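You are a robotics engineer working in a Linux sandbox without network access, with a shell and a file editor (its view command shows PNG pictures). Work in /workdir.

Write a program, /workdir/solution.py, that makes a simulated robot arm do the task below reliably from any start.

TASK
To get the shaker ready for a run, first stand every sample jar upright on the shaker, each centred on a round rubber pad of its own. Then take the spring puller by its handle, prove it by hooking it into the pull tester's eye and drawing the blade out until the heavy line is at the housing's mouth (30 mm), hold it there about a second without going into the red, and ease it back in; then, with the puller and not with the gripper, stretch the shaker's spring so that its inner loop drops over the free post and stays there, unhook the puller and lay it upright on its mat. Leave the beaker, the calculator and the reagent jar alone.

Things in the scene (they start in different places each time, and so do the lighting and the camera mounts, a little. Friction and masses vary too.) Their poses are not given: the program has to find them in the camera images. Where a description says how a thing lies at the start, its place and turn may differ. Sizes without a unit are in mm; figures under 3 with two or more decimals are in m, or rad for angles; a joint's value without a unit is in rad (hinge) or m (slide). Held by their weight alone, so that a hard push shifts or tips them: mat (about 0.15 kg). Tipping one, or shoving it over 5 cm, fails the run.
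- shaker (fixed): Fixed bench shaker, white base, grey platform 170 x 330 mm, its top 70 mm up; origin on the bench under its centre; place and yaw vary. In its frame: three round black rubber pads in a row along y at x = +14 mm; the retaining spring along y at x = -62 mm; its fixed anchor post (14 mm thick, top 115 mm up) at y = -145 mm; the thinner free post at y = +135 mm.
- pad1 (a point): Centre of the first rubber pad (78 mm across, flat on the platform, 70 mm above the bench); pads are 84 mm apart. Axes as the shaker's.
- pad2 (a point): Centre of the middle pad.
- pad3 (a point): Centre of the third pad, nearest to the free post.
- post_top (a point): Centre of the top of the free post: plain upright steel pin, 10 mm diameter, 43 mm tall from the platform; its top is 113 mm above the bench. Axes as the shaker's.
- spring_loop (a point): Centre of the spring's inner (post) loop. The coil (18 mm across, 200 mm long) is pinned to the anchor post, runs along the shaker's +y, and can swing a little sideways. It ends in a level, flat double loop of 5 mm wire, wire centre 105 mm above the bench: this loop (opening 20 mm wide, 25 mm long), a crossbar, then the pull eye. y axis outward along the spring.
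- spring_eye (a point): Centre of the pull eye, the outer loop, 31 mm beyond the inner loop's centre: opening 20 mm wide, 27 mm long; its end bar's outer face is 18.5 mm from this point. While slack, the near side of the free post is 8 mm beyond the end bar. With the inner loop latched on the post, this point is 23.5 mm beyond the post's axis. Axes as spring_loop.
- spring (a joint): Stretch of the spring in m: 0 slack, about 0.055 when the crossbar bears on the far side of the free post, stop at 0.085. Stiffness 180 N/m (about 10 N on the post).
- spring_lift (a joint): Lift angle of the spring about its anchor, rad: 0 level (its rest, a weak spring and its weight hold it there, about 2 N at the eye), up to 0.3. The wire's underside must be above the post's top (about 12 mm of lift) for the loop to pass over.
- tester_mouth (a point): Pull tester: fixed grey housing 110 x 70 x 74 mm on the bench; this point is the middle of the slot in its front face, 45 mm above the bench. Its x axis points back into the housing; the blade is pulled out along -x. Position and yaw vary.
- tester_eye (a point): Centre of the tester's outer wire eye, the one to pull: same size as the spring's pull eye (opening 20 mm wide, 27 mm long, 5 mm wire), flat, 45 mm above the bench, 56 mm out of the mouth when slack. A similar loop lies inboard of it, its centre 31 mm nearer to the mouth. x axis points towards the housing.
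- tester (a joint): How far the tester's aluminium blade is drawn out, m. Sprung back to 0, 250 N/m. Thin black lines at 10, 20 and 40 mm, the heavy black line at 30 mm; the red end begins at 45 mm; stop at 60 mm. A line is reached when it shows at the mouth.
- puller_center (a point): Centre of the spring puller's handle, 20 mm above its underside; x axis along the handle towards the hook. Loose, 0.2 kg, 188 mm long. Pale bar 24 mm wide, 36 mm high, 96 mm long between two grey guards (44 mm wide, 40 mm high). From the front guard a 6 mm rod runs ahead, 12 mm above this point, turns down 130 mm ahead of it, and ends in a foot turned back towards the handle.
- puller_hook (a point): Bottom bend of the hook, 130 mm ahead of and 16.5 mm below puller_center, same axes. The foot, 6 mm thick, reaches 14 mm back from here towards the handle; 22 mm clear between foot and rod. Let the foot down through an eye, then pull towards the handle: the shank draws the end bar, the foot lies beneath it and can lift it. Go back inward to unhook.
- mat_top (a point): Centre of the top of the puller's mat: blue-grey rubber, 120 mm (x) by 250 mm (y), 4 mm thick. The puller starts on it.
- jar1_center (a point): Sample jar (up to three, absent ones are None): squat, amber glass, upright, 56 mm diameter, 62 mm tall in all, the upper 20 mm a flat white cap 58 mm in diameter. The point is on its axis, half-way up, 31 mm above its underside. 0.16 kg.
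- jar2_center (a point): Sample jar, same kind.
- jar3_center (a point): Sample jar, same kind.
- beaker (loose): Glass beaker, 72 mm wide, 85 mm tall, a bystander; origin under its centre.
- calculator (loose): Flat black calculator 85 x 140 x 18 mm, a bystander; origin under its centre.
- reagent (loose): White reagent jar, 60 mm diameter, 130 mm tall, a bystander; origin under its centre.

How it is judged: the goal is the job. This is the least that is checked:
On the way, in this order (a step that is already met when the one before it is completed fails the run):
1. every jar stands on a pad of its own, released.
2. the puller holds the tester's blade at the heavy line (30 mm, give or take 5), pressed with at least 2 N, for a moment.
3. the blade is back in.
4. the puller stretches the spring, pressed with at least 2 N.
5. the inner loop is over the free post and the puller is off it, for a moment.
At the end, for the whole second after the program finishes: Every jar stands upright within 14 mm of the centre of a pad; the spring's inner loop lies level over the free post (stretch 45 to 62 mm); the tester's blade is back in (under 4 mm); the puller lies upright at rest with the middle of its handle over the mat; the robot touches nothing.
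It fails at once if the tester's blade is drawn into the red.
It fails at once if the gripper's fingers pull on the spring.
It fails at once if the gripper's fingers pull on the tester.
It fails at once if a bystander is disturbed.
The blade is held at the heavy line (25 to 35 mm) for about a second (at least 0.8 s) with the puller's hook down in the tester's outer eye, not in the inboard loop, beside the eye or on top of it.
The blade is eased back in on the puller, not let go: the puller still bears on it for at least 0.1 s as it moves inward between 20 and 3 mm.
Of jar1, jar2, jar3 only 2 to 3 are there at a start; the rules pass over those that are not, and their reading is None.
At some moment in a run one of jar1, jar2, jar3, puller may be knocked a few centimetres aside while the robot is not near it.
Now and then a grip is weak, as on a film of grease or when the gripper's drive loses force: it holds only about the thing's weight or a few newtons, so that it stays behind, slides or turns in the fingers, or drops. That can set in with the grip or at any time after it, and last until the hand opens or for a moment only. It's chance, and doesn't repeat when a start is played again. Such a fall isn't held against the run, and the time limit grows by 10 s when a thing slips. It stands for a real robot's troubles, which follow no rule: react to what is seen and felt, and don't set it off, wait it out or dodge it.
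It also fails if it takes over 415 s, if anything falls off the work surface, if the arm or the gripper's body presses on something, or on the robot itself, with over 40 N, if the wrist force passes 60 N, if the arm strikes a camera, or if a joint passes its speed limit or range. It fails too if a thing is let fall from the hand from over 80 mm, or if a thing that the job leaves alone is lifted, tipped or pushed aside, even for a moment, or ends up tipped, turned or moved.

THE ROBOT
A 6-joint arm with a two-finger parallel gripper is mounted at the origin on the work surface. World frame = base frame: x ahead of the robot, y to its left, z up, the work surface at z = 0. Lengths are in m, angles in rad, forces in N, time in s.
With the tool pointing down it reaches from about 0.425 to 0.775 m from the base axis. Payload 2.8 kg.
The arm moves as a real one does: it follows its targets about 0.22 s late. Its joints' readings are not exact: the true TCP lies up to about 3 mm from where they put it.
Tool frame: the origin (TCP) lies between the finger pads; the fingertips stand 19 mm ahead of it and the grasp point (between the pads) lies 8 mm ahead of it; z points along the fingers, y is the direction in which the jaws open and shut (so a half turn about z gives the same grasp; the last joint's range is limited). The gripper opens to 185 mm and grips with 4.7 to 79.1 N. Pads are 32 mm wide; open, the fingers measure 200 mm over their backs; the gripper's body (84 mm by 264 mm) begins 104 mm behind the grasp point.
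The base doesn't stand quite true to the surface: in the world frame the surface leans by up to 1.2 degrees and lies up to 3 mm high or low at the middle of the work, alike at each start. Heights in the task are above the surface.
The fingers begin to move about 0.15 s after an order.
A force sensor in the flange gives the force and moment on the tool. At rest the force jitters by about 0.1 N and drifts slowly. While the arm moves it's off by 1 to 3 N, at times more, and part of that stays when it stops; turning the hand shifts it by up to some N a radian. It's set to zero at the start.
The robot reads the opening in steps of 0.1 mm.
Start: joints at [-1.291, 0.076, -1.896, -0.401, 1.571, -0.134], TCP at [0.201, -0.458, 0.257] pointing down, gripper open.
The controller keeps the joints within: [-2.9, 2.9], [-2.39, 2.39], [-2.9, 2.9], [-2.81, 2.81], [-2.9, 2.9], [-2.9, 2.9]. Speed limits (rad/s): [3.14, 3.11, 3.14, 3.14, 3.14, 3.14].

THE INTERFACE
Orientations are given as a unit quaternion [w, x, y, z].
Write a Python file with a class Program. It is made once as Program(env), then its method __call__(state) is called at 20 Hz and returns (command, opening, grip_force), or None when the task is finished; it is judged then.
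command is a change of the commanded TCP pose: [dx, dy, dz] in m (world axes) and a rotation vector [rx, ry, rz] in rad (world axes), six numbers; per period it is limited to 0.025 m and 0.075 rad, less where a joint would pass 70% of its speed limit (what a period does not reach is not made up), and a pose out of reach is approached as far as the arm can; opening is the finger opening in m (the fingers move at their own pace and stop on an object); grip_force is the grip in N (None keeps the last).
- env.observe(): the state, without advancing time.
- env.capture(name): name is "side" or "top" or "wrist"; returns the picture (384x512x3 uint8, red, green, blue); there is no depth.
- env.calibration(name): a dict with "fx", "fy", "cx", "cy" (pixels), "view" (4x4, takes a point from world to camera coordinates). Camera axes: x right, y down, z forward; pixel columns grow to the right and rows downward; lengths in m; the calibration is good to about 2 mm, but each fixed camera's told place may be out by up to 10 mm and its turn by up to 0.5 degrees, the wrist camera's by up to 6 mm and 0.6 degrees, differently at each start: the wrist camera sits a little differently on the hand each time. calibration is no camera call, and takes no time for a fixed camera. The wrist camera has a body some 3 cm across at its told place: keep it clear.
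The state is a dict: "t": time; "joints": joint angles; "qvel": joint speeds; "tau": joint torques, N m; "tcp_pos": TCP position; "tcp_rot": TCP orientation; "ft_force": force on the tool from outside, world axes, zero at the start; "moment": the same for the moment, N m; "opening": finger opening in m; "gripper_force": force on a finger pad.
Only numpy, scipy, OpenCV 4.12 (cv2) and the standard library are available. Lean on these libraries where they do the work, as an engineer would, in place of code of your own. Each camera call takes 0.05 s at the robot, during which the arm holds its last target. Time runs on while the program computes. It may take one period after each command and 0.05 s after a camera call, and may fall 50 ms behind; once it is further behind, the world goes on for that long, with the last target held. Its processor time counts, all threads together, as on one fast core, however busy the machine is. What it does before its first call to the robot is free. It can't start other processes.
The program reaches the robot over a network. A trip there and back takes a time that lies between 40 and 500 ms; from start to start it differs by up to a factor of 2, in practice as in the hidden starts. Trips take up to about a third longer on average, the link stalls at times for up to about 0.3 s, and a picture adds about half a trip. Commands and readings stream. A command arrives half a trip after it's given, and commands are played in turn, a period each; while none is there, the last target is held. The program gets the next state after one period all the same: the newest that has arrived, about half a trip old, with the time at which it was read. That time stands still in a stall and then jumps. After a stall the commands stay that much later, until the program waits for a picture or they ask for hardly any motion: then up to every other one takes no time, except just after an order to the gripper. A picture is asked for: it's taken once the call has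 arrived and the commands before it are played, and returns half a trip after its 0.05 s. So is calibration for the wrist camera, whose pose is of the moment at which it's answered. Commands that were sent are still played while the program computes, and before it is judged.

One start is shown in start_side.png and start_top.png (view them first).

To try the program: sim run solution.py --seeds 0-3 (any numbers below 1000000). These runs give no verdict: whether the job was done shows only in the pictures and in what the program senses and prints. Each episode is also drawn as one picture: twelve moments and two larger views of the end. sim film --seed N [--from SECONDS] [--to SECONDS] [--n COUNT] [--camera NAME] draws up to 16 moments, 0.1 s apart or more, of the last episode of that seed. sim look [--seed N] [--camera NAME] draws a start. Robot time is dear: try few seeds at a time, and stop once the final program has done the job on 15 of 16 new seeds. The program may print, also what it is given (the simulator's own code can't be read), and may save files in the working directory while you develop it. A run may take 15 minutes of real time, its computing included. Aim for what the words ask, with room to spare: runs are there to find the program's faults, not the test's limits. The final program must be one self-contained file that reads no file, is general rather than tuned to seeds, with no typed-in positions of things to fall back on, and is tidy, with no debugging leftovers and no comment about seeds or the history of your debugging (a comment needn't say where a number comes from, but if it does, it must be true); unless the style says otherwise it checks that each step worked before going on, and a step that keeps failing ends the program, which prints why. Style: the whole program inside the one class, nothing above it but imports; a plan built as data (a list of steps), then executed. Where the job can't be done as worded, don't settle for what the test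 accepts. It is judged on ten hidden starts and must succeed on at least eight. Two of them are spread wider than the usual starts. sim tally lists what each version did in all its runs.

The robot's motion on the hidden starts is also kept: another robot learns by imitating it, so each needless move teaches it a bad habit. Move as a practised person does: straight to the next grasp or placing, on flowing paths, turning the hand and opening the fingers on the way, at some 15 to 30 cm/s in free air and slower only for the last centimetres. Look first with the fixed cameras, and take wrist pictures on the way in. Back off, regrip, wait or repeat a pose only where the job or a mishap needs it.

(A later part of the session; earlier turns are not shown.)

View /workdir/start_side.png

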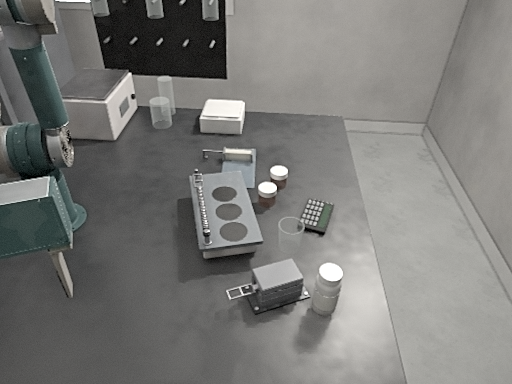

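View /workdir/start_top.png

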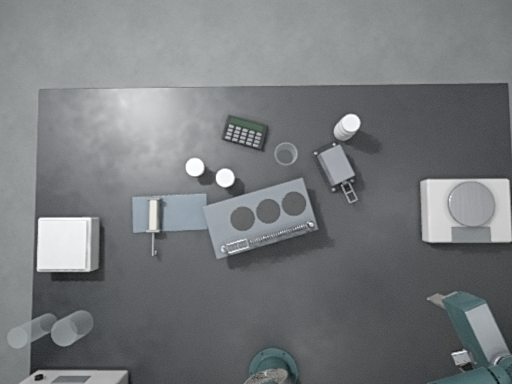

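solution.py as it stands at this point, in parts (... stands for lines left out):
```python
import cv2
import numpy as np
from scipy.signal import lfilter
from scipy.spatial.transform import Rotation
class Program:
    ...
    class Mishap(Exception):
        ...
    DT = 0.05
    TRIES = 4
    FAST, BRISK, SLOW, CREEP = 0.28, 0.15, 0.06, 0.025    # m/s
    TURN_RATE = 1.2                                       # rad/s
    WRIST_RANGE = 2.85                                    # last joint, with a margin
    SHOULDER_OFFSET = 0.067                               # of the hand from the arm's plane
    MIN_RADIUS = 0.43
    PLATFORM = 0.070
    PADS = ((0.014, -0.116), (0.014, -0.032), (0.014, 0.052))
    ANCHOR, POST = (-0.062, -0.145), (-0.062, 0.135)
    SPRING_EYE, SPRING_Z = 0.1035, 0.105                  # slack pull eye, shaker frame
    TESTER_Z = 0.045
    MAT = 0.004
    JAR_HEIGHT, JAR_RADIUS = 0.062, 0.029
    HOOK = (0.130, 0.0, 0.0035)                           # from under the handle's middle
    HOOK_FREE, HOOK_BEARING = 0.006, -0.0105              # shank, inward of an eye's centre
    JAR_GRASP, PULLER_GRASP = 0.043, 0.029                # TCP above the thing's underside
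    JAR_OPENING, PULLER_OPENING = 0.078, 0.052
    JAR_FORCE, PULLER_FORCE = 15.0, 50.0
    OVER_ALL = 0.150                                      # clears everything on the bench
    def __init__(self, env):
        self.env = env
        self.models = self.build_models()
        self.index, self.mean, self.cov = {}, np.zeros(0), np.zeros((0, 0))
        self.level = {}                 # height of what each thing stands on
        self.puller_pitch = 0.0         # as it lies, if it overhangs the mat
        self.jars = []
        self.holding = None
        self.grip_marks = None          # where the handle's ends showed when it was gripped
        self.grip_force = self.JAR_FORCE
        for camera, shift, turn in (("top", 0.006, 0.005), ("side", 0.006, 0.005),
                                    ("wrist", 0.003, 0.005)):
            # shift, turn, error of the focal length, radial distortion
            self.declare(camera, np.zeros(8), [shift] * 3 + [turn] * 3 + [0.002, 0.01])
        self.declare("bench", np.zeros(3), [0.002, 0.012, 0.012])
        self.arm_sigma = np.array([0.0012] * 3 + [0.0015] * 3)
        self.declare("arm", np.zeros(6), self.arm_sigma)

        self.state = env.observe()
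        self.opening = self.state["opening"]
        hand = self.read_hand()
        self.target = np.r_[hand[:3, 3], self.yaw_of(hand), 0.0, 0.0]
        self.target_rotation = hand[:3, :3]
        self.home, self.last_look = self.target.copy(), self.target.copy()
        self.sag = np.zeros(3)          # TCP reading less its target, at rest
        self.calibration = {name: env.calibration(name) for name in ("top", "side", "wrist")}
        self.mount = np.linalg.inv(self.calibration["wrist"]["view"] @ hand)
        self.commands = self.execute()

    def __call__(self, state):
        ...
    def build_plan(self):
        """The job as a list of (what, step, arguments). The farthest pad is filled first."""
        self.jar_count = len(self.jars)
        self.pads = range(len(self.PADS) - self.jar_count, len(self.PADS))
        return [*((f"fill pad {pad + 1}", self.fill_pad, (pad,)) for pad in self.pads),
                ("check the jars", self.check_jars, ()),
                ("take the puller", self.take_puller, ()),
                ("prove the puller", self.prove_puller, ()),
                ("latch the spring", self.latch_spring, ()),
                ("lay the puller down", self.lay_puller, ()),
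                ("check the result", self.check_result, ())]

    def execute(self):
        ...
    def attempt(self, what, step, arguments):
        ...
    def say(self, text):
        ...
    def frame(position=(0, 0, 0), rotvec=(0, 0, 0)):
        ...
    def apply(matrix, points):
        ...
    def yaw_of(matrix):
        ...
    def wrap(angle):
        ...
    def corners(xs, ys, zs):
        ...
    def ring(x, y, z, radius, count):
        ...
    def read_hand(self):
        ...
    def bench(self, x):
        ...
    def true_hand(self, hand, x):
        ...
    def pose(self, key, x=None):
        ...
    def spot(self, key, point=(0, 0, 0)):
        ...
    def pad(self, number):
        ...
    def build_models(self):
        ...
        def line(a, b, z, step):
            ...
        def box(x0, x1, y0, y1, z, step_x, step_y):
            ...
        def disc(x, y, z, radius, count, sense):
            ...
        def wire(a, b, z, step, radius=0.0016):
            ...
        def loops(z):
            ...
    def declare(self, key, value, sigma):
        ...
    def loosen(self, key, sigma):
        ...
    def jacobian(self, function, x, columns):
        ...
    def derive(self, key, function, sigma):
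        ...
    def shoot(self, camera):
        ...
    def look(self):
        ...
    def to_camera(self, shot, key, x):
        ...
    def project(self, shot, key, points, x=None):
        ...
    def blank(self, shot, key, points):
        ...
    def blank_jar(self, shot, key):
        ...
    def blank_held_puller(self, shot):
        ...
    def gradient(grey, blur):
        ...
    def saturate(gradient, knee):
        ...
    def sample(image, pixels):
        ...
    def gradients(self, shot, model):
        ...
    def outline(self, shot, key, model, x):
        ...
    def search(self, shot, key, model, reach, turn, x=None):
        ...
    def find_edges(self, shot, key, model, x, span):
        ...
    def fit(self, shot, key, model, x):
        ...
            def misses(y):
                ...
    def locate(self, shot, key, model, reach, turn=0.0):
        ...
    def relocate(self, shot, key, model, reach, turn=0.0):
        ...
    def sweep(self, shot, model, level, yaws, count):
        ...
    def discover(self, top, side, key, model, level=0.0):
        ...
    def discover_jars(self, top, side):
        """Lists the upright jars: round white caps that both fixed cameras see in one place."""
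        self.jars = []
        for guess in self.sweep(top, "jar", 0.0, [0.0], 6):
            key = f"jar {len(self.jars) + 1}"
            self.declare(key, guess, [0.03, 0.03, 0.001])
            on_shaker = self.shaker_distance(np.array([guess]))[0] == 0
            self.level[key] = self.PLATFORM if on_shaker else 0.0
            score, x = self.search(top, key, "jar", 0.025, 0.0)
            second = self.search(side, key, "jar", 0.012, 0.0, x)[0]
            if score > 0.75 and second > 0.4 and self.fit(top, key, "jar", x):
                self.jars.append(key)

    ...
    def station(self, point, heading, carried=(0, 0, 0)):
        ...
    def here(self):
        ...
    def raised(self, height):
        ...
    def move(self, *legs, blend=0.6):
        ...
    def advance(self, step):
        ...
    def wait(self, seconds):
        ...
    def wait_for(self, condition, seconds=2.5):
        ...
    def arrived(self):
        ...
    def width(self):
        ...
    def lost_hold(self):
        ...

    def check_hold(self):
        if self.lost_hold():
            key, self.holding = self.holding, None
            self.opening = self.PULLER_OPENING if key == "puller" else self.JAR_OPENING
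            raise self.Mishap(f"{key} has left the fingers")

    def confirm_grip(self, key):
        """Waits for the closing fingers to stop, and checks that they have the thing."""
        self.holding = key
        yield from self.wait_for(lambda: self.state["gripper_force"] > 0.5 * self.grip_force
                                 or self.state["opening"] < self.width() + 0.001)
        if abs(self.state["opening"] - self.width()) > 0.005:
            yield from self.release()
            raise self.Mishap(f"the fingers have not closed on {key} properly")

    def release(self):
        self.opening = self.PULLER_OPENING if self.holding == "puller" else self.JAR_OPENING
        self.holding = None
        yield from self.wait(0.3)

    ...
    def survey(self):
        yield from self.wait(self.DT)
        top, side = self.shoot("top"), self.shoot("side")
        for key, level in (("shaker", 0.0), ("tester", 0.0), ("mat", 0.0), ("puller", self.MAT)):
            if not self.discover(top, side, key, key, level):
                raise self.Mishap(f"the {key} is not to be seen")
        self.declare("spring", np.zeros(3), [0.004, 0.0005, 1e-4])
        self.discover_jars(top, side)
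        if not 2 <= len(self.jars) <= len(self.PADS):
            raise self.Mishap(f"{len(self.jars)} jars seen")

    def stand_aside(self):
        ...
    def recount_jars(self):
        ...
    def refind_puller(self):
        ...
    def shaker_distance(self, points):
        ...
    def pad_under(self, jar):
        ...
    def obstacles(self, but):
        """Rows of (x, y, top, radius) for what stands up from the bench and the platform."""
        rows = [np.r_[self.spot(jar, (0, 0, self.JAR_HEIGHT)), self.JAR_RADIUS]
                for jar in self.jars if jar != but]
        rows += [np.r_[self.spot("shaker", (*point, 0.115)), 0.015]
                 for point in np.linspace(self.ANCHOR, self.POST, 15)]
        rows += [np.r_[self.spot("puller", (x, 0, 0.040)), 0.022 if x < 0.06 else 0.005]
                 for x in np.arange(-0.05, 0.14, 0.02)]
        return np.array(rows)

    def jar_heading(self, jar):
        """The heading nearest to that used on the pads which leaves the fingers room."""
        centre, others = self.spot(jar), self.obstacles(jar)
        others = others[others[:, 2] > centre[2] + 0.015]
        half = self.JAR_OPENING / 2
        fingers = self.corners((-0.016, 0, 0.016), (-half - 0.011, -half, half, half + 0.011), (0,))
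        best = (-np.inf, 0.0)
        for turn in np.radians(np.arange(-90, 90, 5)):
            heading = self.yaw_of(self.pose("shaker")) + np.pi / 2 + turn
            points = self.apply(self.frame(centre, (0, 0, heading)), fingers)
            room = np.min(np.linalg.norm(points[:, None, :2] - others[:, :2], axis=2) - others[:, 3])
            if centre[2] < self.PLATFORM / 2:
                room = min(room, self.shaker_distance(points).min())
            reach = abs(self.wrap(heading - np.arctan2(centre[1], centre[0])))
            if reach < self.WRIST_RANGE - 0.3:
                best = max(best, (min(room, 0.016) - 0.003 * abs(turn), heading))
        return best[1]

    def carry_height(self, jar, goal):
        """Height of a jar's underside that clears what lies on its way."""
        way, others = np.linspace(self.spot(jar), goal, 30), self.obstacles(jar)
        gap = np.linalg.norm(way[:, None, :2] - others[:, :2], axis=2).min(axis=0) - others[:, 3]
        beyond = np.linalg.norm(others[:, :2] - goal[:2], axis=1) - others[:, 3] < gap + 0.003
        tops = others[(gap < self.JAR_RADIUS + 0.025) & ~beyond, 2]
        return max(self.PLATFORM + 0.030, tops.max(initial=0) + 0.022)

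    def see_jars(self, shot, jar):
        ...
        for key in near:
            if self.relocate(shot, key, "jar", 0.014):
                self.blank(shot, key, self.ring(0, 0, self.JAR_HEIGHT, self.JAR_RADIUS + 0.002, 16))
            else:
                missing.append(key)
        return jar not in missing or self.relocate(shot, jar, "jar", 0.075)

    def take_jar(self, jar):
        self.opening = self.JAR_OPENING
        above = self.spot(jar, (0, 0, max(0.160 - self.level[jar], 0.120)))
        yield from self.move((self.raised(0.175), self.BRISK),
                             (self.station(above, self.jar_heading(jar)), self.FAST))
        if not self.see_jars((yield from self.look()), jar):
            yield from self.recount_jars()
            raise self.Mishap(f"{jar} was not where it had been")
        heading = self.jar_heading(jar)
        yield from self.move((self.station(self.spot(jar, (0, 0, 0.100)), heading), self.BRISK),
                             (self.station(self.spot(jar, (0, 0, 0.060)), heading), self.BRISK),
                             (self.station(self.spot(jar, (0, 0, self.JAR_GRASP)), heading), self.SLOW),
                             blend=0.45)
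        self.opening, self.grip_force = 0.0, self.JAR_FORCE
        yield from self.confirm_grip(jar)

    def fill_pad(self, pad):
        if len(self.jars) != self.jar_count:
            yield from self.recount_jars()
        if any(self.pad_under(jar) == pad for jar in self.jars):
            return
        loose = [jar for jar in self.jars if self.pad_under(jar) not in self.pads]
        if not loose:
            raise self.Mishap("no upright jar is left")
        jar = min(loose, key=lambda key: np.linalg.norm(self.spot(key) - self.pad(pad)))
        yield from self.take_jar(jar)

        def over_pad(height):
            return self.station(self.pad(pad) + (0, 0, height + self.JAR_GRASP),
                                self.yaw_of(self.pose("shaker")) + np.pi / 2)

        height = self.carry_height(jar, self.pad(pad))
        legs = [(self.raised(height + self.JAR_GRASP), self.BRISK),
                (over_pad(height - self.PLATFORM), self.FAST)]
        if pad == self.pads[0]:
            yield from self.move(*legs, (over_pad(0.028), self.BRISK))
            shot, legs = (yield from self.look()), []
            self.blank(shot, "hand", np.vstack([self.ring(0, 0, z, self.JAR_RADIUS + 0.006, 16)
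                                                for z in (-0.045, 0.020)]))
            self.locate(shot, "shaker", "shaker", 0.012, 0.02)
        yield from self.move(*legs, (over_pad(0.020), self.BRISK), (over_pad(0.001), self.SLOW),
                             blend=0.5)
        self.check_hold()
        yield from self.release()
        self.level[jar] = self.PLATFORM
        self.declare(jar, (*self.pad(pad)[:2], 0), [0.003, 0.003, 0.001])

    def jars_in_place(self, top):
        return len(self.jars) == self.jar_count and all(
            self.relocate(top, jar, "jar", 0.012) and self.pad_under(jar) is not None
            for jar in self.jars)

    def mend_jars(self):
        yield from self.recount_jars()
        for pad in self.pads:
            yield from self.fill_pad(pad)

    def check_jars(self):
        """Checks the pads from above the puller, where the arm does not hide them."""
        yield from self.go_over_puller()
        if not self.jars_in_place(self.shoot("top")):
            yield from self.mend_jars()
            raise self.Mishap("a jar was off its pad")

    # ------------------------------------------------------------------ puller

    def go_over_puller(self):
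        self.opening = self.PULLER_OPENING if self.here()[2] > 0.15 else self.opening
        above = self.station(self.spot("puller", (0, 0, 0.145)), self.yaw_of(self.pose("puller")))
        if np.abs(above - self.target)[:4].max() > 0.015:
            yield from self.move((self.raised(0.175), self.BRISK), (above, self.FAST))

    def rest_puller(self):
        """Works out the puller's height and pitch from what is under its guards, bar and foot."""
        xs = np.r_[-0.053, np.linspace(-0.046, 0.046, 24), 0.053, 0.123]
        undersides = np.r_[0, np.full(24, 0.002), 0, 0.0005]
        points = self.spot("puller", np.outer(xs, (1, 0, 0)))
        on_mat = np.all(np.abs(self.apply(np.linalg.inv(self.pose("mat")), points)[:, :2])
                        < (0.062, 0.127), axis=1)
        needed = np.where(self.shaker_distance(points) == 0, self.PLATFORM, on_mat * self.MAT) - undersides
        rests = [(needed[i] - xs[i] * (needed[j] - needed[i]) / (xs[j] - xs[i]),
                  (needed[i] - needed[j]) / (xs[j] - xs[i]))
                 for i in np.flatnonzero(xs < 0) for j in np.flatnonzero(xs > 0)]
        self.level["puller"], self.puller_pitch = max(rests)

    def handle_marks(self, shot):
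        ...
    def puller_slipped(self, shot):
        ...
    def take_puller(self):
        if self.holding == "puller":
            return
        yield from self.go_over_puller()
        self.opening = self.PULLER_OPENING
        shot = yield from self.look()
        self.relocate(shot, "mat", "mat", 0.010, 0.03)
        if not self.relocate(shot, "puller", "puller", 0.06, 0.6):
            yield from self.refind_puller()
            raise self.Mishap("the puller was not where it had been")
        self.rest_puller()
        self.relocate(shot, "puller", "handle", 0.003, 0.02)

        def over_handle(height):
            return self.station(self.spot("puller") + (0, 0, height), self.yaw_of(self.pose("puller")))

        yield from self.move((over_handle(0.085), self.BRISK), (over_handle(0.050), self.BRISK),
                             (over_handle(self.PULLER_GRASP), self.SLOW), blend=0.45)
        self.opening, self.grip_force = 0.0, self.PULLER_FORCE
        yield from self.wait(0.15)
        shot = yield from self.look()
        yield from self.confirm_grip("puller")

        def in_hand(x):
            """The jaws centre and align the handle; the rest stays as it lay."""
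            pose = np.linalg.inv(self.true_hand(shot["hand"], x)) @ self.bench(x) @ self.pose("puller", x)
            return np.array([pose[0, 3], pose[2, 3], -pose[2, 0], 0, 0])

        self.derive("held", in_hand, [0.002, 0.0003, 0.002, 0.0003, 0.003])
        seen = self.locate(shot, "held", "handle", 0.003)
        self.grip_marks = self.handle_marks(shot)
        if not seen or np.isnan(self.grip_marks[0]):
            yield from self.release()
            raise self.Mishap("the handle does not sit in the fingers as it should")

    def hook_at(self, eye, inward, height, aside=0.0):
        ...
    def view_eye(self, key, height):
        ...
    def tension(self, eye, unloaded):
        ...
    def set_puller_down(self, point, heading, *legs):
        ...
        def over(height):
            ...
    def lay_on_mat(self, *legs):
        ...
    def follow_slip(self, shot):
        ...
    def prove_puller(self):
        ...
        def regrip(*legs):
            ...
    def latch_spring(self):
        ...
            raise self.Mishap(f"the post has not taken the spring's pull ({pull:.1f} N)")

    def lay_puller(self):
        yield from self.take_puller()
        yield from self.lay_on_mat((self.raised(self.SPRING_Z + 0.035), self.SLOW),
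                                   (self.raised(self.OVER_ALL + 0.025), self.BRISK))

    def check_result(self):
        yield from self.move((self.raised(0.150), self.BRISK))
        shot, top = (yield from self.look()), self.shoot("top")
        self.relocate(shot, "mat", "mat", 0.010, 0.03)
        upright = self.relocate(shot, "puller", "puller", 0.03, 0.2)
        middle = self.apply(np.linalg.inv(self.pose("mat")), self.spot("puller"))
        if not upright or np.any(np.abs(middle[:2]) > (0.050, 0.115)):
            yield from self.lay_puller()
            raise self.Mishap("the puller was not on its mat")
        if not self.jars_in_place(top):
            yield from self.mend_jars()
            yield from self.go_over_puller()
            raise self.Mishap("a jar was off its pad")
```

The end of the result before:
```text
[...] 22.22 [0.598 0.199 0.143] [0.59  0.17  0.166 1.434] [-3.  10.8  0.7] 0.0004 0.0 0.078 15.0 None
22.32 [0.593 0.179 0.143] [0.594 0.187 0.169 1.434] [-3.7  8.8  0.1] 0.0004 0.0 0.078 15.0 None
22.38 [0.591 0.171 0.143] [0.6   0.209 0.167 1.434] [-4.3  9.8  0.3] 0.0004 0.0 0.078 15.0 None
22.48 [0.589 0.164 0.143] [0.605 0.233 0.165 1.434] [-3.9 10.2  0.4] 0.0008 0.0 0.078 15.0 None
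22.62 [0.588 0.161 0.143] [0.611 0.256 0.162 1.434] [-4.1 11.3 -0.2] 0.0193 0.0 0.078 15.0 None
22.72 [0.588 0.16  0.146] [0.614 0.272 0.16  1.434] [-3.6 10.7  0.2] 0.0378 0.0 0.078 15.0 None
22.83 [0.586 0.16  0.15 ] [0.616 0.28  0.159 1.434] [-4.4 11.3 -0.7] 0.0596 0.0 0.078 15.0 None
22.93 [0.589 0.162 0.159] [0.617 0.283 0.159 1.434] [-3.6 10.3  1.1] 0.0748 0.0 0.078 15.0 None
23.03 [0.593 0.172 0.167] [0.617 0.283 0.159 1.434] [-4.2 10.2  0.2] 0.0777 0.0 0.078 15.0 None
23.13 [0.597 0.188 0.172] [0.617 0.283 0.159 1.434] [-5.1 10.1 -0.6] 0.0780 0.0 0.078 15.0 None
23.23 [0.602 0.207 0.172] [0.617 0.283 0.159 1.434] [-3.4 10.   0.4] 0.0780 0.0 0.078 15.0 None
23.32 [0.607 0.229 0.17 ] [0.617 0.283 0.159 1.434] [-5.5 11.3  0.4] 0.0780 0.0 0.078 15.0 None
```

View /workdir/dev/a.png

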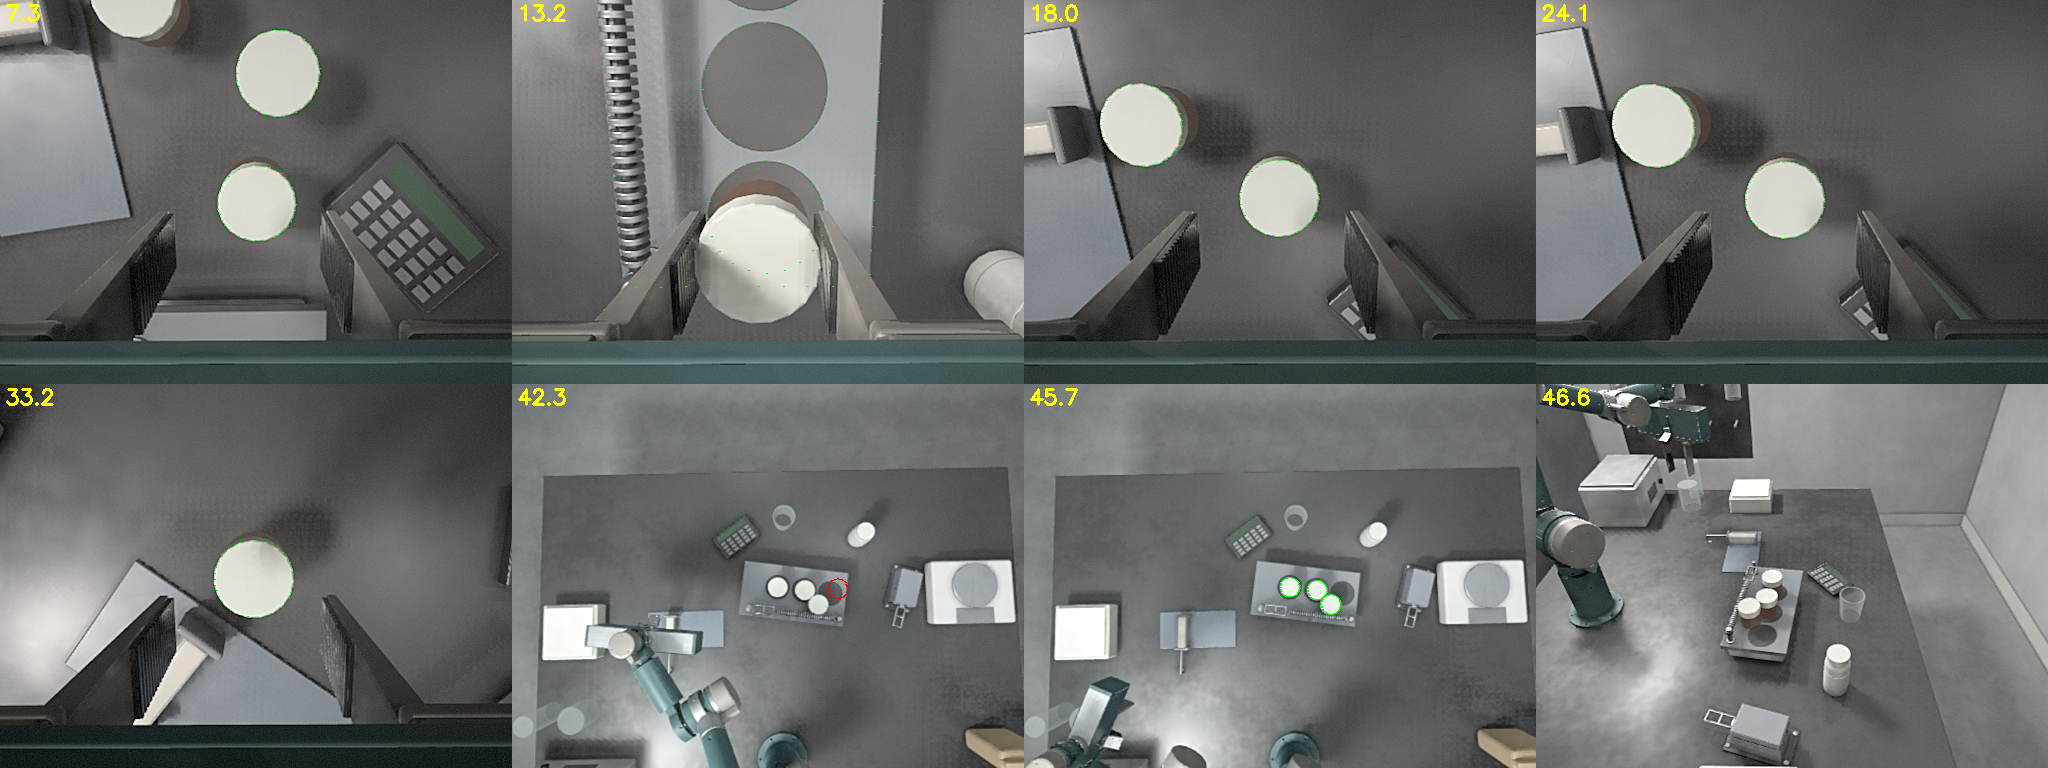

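```bash
cd /workdir; cat > dev/ed.py <<'E'
class Ed:
    def __enter__(s): s.s=open('/workdir/solution.py').read(); return s
    def __exit__(s,t,*a):
        if t is None: open('/workdir/solution.py','w').write(s.s)
    def rep(s,a,b):
        assert s.s.count(a)==1,(a,s.s.count(a)); s.s=s.s.replace(a,b)
    def between(s,a,b,new):
        assert s.s.count(a)==1,a
        i=s.s.index(a); j=s.s.index(b,i) if b else len(s.s); s.s=s.s[:i]+new+s.s[j:]
E
cd dev; python3 - <<'E'
from ed import Ed
with Ed() as e:
    e.between("    def jar_heading","    def carry_height",'''    def plan_jar_grasp(self, jar):
        """The grasp nearest to the usual one that leaves the fingers room.

        Gives (room, heading, TCP height above the jar's underside, opening, shift along the pads).
        In a tight spot the jaws open less, take the cap only, or grip off their middle.
        """
        centre, others = self.spot(jar), self.obstacles(jar)
        usual = self.yaw_of(self.pose("shaker")) + np.pi / 2
        best = (-np.inf, None)
        for cost, height, opening, shift in ((0.000, self.JAR_GRASP, self.JAR_OPENING, 0.0),
                                             (0.004, self.JAR_GRASP, 0.069, 0.0),
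                                             (0.006, 0.068, 0.069, 0.0),
                                             (0.008, 0.068, 0.069, 0.008),
                                             (0.008, 0.068, 0.069, -0.008)):
            tips = centre[2] + height - 0.019
            near = others[others[:, 2] > tips - 0.003]
            across = np.outer((-1, 1), opening / 2 + np.array([0, 0.005, 0.010])).ravel()
            fingers = self.corners(shift + np.linspace(-0.016, 0.016, 5), across, (0,))
            for turn in np.radians(np.arange(-90, 90, 5)):
                points = self.apply(self.frame(centre, (0, 0, usual + turn)), fingers)
                gaps = np.linalg.norm(points[:, None, :2] - near[:, :2], axis=2) - near[:, 3]
                room = gaps.min(initial=0.012)
                if tips < self.PLATFORM + 0.003:
                    room = min(room, self.shaker_distance(points).min())
                heading = self.station(centre, usual + turn)[3]
                merit = room - cost - 0.002 * abs(turn) - (room < 0.003)
                if abs(self.wrap(heading - usual - turn)) < 0.01 and merit > best[0]:
                    best = (merit, (room, heading, height, opening, shift))
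        return best[1]

''')
    e.rep("0.115)), 0.015]","0.115)), 0.014]")
    e.rep("self.ANCHOR, self.POST, 15)","self.ANCHOR, self.POST, 29)")
    e.between("    def take_jar","    # ------------------------------------------------------------------ puller",'''    def take_jar(self, jar):
        """Grips a jar. Gives the place of its underside in the hand frame."""
        above = self.spot(jar, (0, 0, max(0.160 - self.level[jar], 0.120)))
        self.opening = self.JAR_OPENING if self.here()[2] > 0.15 else self.opening
        yield from self.move((self.raised(0.175), self.BRISK),
                             (self.station(above, self.plan_jar_grasp(jar)[1]), self.FAST))
        if not self.see_jars((yield from self.look()), jar):
            yield from self.recount_jars()
            raise self.Mishap(f"{jar} was not where it had been")
        room, heading, height, self.opening, shift = self.plan_jar_grasp(jar)
        if room < 0.002:
            raise self.Mishap(f"there is no room for the fingers round {jar}")
        carried = np.array([-shift, 0, -height])

        def over_jar(gap):
            return self.station(self.spot(jar, (0, 0, gap)), heading, carried)

        yield from self.move((over_jar(0.105 - height), self.BRISK),
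                             (over_jar(0.015), self.BRISK if room > 0.008 else self.SLOW),
                             (over_jar(0.0), self.SLOW), blend=0.45)
        self.close(self.JAR_FORCE)
        placed = [key for key in self.jars if key != jar and self.pad_under(key) is not None]
        if placed and self.level[jar] == 0:    # while the jaws shut, see that the pads are as left
            yield from self.wait(0.15)
            if not self.jars_in_place(self.shoot("side"), placed):
                yield from self.release()
                yield from self.recount_jars()
                raise self.Mishap("a jar has been knocked off its pad")
        yield from self.confirm_grip(jar)
        return carried

    def place_jar(self, jar, carried, pad):
        def over_pad(gap):
            return self.station(self.pad(pad) + (0, 0, gap),
                                self.yaw_of(self.pose("shaker")) + np.pi / 2, carried)

        height = self.carry_height(jar, self.pad(pad))
        legs = [(self.raised(height - carried[2]), self.BRISK),
                (over_pad(height - self.PLATFORM), self.FAST)]
        if not self.shaker_seen_closely:
            yield from self.move(*legs, (over_pad(0.028), self.BRISK))
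            shot, legs = (yield from self.look()), []
            self.blank(shot, "hand", np.vstack([self.ring(*carried + (0, 0, z), 0.035, 16)
                                                for z in (0, self.JAR_HEIGHT)]))
            self.shaker_seen_closely = self.locate(shot, "shaker", "shaker", 0.012, 0.02)
        yield from self.move(*legs, (over_pad(0.020), self.BRISK), (over_pad(0.001), self.SLOW),
                             blend=0.5)
        self.check_hold()
        yield from self.release()
        self.level[jar] = self.PLATFORM
        self.declare(jar, (*self.pad(pad)[:2], 0), [0.003, 0.003, 0.001])

    def load_jars(self, count):
        """Moves jars until count of them stand on pads, filling the farthest pad first."""
        if len(self.jars) != self.jar_count:
            yield from self.recount_jars()
        while True:
            filled = [self.pad_under(jar) for jar in self.jars]
            loose = [jar for jar, pad in zip(self.jars, filled) if pad is None]
            if len(self.jars) - len(loose) >= count:
                return
            if not loose:
                raise self.Mishap("no upright jar is left")
            pad = min(set(range(len(self.PADS))[-self.jar_count:]) - set(filled))
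            jar = min(loose, key=lambda key: np.linalg.norm(self.spot(key) - self.pad(pad)))
            yield from self.place_jar(jar, (yield from self.take_jar(jar)), pad)

    def jars_in_place(self, shot, jars):
        return all(self.relocate(shot, jar, "jar", 0.012) and self.pad_under(jar) is not None
                   for jar in jars)

    def check_jars(self):
        """Checks the pads from above the puller, where the arm does not hide them."""
        yield from self.load_jars(self.jar_count)
        yield from self.go_over_puller()
        top = self.shoot("top")
        if not self.jars_in_place(top, self.jars):
            self.discover_jars(top, self.shoot("side"))
            raise self.Mishap("a jar is off its pad")

''')
    e.rep('''        self.opening, self.grip_force = 0.0, self.PULLER_FORCE
''','''        self.close(self.PULLER_FORCE)
''')
    e.rep('''    def confirm_grip(self''','''    def close(self, force):
        self.open_width, self.opening, self.grip_force = self.opening, 0.0, force

    def confirm_grip(self''')
    e.rep('''            self.opening = self.PULLER_OPENING if key == "puller" else self.JAR_OPENING
''','''            self.opening = self.open_width
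''')
    e.rep('''        self.opening = self.PULLER_OPENING if self.holding == "puller" else self.JAR_OPENING
        self.holding = None
''','''        self.opening, self.holding = self.open_width, None
''')
    e.rep('''self.opening = self.state["opening"]
''','''self.opening = self.open_width = self.state["opening"]
''')
    e.rep("        self.jars = []\n        self.holding = None\n","        self.jars, self.jar_count = [], 0\n        self.shaker_seen_closely = False\n        self.holding = None\n")
    e.between('''        """The job as a list''','''                ("check the jars"''','''        """The job as a list of (what, step, arguments)."""
        return [*((f"load jar {n}", self.load_jars, (n,)) for n in range(1, self.jar_count + 1)),
''')
    e.rep('''        if not 2 <= len(self.jars) <= len(self.PADS):
            raise self.Mishap(f"{len(self.jars)} jars seen")''','''        self.jar_count = len(self.jars)
        if not 2 <= self.jar_count <= len(self.PADS):
            raise self.Mishap(f"{self.jar_count} jars seen")''')
    e.rep('''("check the result", self.check_result, ())]''','''("check the puller", self.check_puller, ()),
                ("check the jars again", self.check_jars, ())]''')
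    e.between("    def check_result",None,'''    def check_puller(self):
        yield from self.go_over_puller()
        shot = yield from self.look()
        self.relocate(shot, "mat", "mat", 0.010, 0.03)
        upright = self.relocate(shot, "puller", "puller", 0.03, 0.2)
        middle = self.apply(np.linalg.inv(self.pose("mat")), self.spot("puller"))
        if not upright or np.any(np.abs(middle[:2]) > (0.050, 0.115)):
            yield from self.lay_puller()
            raise self.Mishap("the puller was not on its mat")
''')
    e.between("    def go_over_puller","    def rest_puller",'''    def go_over_puller(self):
        above = self.station(self.spot("puller", (0, 0, 0.145)), self.yaw_of(self.pose("puller")))
        if np.linalg.norm((above - self.target)[:2]) > 0.03:
            yield from self.move((self.raised(0.175), self.BRISK), (above, self.FAST))
        elif above[2] - self.target[2] > 0.02:
            yield from self.move((self.raised(self.level["puller"] + 0.145), self.BRISK))

''')
    e.rep('''        self.opening = self.PULLER_OPENING
        shot = yield from self.look()
''','''        shot = yield from self.look()
        self.opening = self.PULLER_OPENING
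''')
E
cd ..; python3 dev/mk.py; time sim run dev/rec.py --seeds 1
```

```text
seed 1: ran (83.82 s, 1.89 s of it while the program computed)
  peaks (forces smoothed over 0.04 s; joint_speed as a share of its limit): {'wrist_N': 12.2, 'joint_speed': 0.46}
  printed:
    tag 22863729
       36.4 nofit top jar 1 jar
      37.1 s  check the jars: a jar is off its pad
       52.3 marks [-0.19 -0.2 ] [-0.0002 -0.0304  0.      0.      0.0016]
       57.9 marks [-0.55 -0.03] [-0.0002 -0.0304  0.      0.      0.0016]
       61.7 tension [ 7.  -0.5 -1.3]
       61.7 marks [-0.47 -0.02] [-0.0004 -0.0308 -0.0004  0.      0.0016]
       68.7 marks [-0.46  0.02] [-0.0004 -0.0308 -0.0004  0.      0.0016]
       73.7 tension [10.8 -0.  -3. ]
       73.7 marks [-0.33  0.01] [ 0.001  -0.0307 -0.0015  0.      0.0014]
       76.2 tension [-0.3 -0.2 -0.7]
      82.1 s  done
       wrist [-0.0031  0.0017  0.003  -0.0001  0.0005 -0.0047  0.0004 -0.0017] bench [-0.0016  0.0105  0.0027] jars [array([-3.7,  1.5]), array([-3.1,  2.2]), array([-1.5,  5.5])]
seed 1 drawn, picture: /workdir/pics/film_15_1.png
1 run

real	0m58.553s
user	0m0.031s
sys	0m0.004s
```

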